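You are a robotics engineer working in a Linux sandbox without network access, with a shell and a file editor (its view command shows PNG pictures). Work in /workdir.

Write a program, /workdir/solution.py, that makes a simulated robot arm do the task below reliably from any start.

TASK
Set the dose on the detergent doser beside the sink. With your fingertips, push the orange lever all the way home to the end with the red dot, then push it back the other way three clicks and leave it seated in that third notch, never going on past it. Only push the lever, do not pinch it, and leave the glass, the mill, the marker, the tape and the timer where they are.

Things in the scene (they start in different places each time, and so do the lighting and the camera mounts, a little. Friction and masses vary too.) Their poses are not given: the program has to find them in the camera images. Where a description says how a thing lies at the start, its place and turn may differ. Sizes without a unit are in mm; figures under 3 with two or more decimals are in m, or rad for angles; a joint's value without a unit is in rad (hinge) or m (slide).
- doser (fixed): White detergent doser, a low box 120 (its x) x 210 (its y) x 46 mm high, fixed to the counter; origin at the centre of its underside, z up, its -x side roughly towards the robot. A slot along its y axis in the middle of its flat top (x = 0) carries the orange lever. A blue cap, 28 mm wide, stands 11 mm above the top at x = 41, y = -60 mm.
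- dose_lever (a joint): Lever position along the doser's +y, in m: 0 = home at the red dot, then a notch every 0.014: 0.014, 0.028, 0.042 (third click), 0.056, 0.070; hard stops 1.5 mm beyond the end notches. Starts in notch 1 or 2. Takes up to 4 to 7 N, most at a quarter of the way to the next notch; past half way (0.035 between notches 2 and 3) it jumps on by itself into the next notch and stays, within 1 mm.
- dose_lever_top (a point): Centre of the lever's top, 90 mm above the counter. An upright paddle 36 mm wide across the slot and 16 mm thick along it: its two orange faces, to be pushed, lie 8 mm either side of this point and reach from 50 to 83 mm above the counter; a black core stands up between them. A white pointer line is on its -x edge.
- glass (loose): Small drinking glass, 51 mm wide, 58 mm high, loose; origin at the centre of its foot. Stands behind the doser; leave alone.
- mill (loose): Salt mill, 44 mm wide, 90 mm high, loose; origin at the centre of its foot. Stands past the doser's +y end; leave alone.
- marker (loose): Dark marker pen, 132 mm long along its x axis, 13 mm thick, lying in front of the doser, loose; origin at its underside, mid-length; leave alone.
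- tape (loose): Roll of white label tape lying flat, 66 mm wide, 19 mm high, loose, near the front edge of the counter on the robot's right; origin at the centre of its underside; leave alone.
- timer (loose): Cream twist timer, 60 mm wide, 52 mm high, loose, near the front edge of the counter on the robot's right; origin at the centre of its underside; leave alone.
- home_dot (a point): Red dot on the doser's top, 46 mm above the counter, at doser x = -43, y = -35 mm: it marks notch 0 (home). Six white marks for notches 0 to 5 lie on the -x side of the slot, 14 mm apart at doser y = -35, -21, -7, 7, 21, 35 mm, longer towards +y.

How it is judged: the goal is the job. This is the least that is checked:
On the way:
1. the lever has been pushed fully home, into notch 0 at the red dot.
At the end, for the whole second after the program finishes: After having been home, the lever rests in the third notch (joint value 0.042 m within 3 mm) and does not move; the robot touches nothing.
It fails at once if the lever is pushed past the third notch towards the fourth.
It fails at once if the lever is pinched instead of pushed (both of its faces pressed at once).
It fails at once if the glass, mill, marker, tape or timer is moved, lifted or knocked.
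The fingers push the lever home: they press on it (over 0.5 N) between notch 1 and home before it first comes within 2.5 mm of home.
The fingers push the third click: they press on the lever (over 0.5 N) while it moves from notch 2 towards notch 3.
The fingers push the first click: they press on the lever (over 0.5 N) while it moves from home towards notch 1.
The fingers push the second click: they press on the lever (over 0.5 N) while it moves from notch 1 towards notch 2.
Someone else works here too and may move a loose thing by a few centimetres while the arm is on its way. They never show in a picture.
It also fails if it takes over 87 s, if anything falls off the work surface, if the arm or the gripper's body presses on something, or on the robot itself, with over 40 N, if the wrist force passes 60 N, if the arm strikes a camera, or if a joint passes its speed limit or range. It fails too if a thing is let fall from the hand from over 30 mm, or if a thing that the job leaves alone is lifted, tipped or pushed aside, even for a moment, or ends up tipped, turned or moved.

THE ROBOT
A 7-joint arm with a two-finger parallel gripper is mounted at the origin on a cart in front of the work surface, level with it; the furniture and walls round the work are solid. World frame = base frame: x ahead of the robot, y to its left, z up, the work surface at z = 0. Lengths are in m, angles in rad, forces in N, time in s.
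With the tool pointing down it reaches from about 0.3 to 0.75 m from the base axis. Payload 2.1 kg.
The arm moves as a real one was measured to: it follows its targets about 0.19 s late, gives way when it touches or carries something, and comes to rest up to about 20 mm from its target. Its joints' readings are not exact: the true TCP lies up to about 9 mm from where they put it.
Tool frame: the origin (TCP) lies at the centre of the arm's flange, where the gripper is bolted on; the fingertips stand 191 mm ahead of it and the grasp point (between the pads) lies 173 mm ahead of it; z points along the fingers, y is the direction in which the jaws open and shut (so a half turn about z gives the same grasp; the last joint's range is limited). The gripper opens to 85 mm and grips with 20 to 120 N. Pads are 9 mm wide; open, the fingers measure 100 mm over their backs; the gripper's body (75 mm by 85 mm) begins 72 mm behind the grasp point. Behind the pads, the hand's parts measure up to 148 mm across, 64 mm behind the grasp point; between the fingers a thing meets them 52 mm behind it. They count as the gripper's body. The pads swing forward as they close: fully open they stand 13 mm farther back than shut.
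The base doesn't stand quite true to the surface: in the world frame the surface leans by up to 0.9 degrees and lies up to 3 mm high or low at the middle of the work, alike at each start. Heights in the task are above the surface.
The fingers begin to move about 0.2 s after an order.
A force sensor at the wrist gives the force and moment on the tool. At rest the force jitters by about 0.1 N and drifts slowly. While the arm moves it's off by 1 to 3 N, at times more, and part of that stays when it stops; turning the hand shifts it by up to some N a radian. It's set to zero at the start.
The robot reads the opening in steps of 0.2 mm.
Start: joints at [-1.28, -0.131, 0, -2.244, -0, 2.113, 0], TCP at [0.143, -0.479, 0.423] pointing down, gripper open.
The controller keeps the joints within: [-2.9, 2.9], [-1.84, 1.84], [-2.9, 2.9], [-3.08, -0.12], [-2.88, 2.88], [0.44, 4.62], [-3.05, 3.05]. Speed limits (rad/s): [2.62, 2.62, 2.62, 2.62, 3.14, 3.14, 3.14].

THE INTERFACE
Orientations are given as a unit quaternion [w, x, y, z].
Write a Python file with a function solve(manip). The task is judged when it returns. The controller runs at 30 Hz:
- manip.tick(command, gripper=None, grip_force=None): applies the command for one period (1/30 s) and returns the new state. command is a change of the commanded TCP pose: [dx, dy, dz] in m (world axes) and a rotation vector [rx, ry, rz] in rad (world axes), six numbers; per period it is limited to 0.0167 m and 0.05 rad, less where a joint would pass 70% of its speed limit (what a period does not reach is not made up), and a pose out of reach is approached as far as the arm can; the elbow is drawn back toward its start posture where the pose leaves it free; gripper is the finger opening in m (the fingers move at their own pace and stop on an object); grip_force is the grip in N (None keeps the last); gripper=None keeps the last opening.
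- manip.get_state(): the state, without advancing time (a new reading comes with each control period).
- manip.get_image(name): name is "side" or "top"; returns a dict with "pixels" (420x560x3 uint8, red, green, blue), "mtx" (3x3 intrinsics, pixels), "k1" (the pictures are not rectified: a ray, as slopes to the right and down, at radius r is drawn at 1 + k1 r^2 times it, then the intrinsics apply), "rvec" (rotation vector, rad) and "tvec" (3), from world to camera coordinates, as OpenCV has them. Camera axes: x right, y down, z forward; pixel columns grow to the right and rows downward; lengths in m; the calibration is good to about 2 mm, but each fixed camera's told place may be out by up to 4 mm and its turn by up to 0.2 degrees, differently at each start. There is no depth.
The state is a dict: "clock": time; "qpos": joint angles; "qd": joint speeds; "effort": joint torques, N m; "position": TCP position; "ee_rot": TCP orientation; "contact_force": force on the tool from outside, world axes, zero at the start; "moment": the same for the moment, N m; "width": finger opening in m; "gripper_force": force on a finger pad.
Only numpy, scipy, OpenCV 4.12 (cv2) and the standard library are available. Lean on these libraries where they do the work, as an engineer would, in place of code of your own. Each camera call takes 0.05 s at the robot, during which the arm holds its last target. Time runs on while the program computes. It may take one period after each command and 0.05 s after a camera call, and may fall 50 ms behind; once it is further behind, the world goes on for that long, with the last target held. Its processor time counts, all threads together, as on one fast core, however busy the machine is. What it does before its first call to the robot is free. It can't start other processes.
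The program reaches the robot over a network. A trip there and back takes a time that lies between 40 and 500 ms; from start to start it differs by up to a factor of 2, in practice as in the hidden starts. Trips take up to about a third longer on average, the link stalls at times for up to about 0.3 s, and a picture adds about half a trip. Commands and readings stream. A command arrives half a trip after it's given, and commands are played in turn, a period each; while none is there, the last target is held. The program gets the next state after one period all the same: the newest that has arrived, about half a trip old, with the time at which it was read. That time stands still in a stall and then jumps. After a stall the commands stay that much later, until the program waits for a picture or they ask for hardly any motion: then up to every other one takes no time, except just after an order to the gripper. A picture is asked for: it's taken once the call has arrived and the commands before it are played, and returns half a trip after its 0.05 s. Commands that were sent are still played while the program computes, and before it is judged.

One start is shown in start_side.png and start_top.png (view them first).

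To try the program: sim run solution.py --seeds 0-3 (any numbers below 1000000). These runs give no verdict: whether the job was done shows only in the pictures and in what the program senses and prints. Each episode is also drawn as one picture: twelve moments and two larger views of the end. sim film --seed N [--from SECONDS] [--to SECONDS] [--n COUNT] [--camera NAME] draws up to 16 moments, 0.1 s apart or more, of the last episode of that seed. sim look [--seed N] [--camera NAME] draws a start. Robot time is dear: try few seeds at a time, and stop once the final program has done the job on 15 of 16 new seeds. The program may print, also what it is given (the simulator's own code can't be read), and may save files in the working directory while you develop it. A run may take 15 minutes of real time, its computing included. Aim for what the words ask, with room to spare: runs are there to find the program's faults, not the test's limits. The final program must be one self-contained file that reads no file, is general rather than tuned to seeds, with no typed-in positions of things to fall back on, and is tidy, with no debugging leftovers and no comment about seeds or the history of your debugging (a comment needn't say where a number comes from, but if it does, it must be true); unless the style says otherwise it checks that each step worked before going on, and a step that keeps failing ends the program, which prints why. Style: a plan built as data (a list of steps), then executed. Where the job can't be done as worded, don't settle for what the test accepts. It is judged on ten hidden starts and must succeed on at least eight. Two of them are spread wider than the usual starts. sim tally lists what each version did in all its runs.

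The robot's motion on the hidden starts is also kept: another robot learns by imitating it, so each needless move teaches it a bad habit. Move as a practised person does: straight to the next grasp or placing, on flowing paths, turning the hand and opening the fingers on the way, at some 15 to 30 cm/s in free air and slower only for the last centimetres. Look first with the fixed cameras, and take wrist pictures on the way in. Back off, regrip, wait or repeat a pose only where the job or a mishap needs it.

View /workdir/start_side.png

View /workdir/start_top.png

```bash
cd /workdir; ls -la; sim --help; sim run --help; sim look --help; sim film --help; nproc; python3 -c "import matplotlib; print(1)"
```

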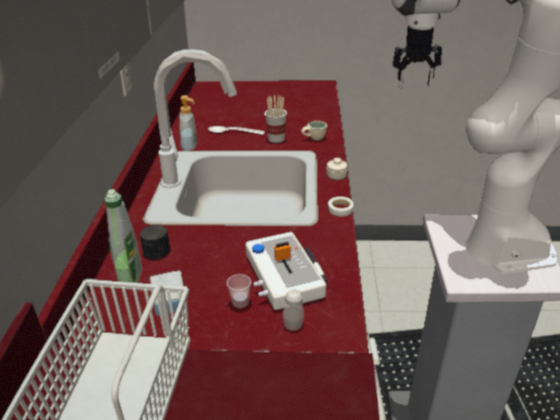

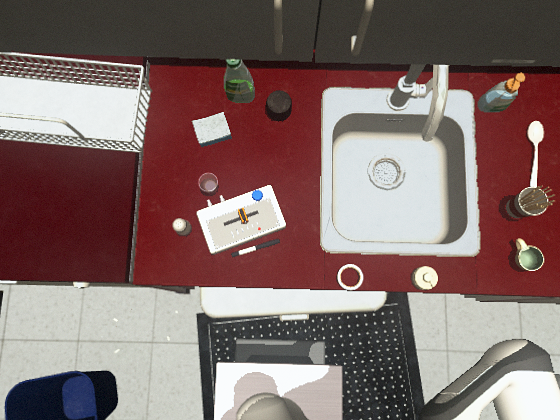

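```text
total 728
drwxr-xr-x  3 agent agent   4096 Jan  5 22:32 .
drwxr-xr-x 23 root  root    4096 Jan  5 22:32 ..
drwxr-xr-x  2 agent agent   4096 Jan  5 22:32 pics
-rw-r--r--  1 agent agent 320639 Jan  1  1970 start_side.png
-rw-r--r--  1 agent agent 406365 Jan  1  1970 start_top.png
usage: sim [-h] {run,look,film,tally} ...

positional arguments:
  {run,look,film,tally}

options:
  -h, --help            show this help message and exit
usage: sim run [-h] [--seeds SEEDS] [--film] program

positional arguments:
  program

options:
  -h, --help     show this help message and exit
  --seeds SEEDS
  --film
usage: sim look [-h] [--seed SEED] [--camera CAMERA]

options:
  -h, --help       show this help message and exit
  --seed SEED
  --camera CAMERA
usage: sim film [-h] [--seed SEED] [--from START] [--to STOP] [--n N]
                [--camera CAMERA]

options:
  -h, --help       show this help message and exit
  --seed SEED
  --from START
  --to STOP
  --n N
  --camera CAMERA
4
Traceback (most recent call last):
  File "<string>", line 1, in <module>
    import matplotlib; print(1)
    ^^^^^^^^^^^^^^^^^
ModuleNotFoundError: No module named 'matplotlib'
```

```bash
cd /workdir; mkdir -p data; cat > probe.py <<'E'
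import numpy as np, pickle, time, os
def solve(manip):
    s=manip.get_state(); 
    d={'s':s}
    for n in ('top','side'):
        d[n]=manip.get_image(n); print(manip.get_state()['clock'])
    k=int(abs(d['top']['tvec'][0])*1e7)
    pickle.dump(d,open(f'/workdir/data/{k}.pkl','wb'))
    print(k,s)
    for n in ('top','side'): print({a:b for a,b in d[n].items() if a!='pixels'})
E
sim run probe.py --seeds 0-3; sim look --seed 5; ls data pics; sim tally
```

```text
seed 0: ran (1.74 s)
  peaks (forces smoothed over 0.04 s; joint_speed as a share of its limit): {'wrist_N': 0.04, 'joint_speed': 0.0}
  printed:
    0.1667
    0.3833
    6592 {'clock': 0.0, 'qpos': array([-1.28003068e+00, -1.28435954e-01,  4.66322078e-05, -2.24487607e+00,
           -8.91927424e-09,  2.11258673e+00,  5.75574349e-05]), 'qd': array([-8.33814904e-04, -4.39581034e-04, -1.00943988e-03, -3.42452815e-05,
            2.97885002e-04,  1.27616962e-03, -3.45839491e-04]), 'effort': array([-3.66348451e-01, -2.69368323e+01, -5.21842915e-01,  2.34968459e+01,
            6.75831879e-01,  2.49961107e+00, -1.51809586e-02]), 'position': array([ 0.14336232, -0.47899472,  0.42083635]), 'ee_rot': array([-0.00114816,  0.80208173, -0.59721118, -0.00154722]), 'contact_force': array([0., 0., 0.]), 'moment': array([-0.00192328, -0.00124405, -0.00289292]), 'gripper_force': 0.0, 'width': 0.085466}
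    {'mtx': array([[516.52259155,   0.        , 281.46972513],
           [  0.        , 516.52259155, 210.75663596],
           [  0.        ,   0.        ,   1.        ]]), 'k1': 0.046409050531085766, 'rvec': array([ 2.11469884, -2.10641759,  0.22082144]), 'tvec': array([6.59202217e-04, 5.45872549e-01, 1.28082747e+00])}
    {'mtx': array([[547.75271764,   0.        , 274.43463307],
           [  0.        , 547.75271764, 211.85916539],
           [  0.        ,   0.        ,   1.        ]]), 'k1': -0.170592250277075, 'rvec': array([ 0.0725004 , -2.71145422,  1.47243638]), 'tvec': array([0.52147888, 0.09110211, 1.31631346])}
seed 1: ran (1.97 s)
  peaks (forces smoothed over 0.04 s; joint_speed as a share of its limit): {'wrist_N': 0.04, 'joint_speed': 0.0}
  printed:
    0.2417
    0.575
    71077 {'clock': 0.0, 'qpos': array([-1.27999366e+00, -1.28402025e-01, -4.99843548e-06, -2.24491292e+00,
            1.04493761e-05,  2.11268465e+00, -1.56194995e-05]), 'qd': array([-7.06761966e-04, -1.16912060e-04,  6.48212467e-04,  7.17393674e-04,
            4.06948101e-04,  6.16665678e-04, -9.69196253e-05]), 'effort': array([-3.65674382e-01, -2.69318165e+01, -5.19431678e-01,  2.35028166e+01,
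            6.80299814e-01,  2.50153745e+00, -1.52594912e-02]), 'position': array([ 0.14335681, -0.47900137,  0.42081106]), 'ee_rot': array([-0.00114636,  0.80209775, -0.5971897 , -0.00153164]), 'contact_force': array([0., 0., 0.]), 'moment': array([ 0.00285476, -0.00653157,  0.00193243]), 'gripper_force': 0.0, 'width': 0.085466}
    {'mtx': array([[516.52259155,   0.        , 281.46972513],
           [  0.        , 516.52259155, 210.75663596],
           [  0.        ,   0.        ,   1.        ]]), 'k1': 0.046409050531085766, 'rvec': array([ 2.10562268, -2.14609048,  0.20029336]), 'tvec': array([-0.00710772,  0.51600865,  1.2905807 ])}
    {'mtx': array([[547.75271764,   0.        , 274.43463307],
           [  0.        , 547.75271764, 211.85916539],
           [  0.        ,   0.        ,   1.        ]]), 'k1': -0.170592250277075, 'rvec': array([ 0.05596418, -2.73500803,  1.45523224]), 'tvec': array([0.518858  , 0.0830584 , 1.34199455])}
seed 2: ran (1.87 s)
  peaks (forces smoothed over 0.04 s; joint_speed as a share of its limit): {'wrist_N': 0.04, 'joint_speed': 0.0}
  printed:
    0.2083
    0.5
    59585 {'clock': 0.0, 'qpos': array([-1.27994383e+00, -1.28400758e-01,  1.88126975e-05, -2.24487952e+00,
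           -2.98298078e-05,  2.11271435e+00,  9.05353157e-06]), 'qd': array([ 0.00057665,  0.00022975,  0.00023081, -0.00066766,  0.00029969,
            0.00017334, -0.00036549]), 'effort': array([-3.66438937e-01, -2.69364204e+01, -5.26928061e-01,  2.34967912e+01,
            6.77205988e-01,  2.49995148e+00, -2.06062474e-02]), 'position': array([ 0.14339367, -0.47900202,  0.42082834]), 'ee_rot': array([-0.00111278,  0.80211858, -0.59716182, -0.0015181 ]), 'contact_force': array([0., 0., 0.]), 'moment': array([ 0.00071896,  0.00375087, -0.00204287]), 'gripper_force': 0.0, 'width': 0.085466}
    {'mtx': array([[516.52259155,   0.        , 281.46972513],
           [  0.        , 516.52259155, 210.75663596],
           [  0.        ,   0.        ,   1.        ]]), 'k1': 0.046409050531085766, 'rvec': array([ 2.07897564, -2.14161746,  0.20651059]), 'tvec': array([0.00595856, 0.52986583, 1.30984776])}
    {'mtx': array([[547.75271764,   0.        , 274.43463307],
           [  0.        , 547.75271764, 211.85916539],
           [  0.        ,   0.        ,   1.        ]]), 'k1': -0.170592250277075, 'rvec': array([ 0.06316435, -2.72096775,  1.44520076]), 'tvec': array([0.54626471, 0.07861386, 1.3245036 ])}
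seed 3: ran (1.73 s)
  peaks (forces smoothed over 0.04 s; joint_speed as a share of its limit): {'wrist_N': 0.04, 'joint_speed': 0.0}
  printed:
    0.1667
    0.3833
    11955 {'clock': 0.0, 'qpos': array([-1.27997973e+00, -1.28407419e-01, -1.81647808e-05, -2.24488373e+00,
            6.02772287e-05,  2.11266515e+00,  2.07276610e-05]), 'qd': array([ 0.00012312,  0.00040122, -0.00046134, -0.00046537, -0.00012125,
           -0.00057149, -0.0004788 ]), 'effort': array([-3.61346679e-01, -2.69342785e+01, -5.24309412e-01,  2.34922106e+01,
            6.77075588e-01,  2.50286272e+00, -1.42126900e-02]), 'position': array([ 0.14336054, -0.47900477,  0.42082544]), 'ee_rot': array([-0.00115961,  0.80207947, -0.59721427, -0.00151238]), 'contact_force': array([0., 0., 0.]), 'moment': array([-0.00189997, -0.0026413 , -0.00403901]), 'gripper_force': 0.0, 'width': 0.085466}
    {'mtx': array([[516.52259155,   0.        , 281.46972513],
           [  0.        , 516.52259155, 210.75663596],
           [  0.        ,   0.        ,   1.        ]]), 'k1': 0.046409050531085766, 'rvec': array([ 2.10296297, -2.13090236,  0.19488704]), 'tvec': array([-1.19557536e-03,  5.28942513e-01,  1.30862867e+00])}
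    {'mtx': array([[547.75271764,   0.        , 274.43463307],
           [  0.        , 547.75271764, 211.85916539],
           [  0.        ,   0.        ,   1.        ]]), 'k1': -0.170592250277075, 'rvec': array([ 0.14888651, -2.73883006,  1.44683509]), 'tvec': array([0.53002626, 0.09874069, 1.31714297])}
4 run
picture: /workdir/pics/look_1.png
data:
11955.pkl
59585.pkl
6592.pkl
71077.pkl

pics:
look_1.png
version 1, probe.py: 4 runs, on seeds 0-3; peak wrist force 0 N, highest fall 0 mm, largest shift of a thing to be left alone 0 mm
The program as it stands hasn't run.
```

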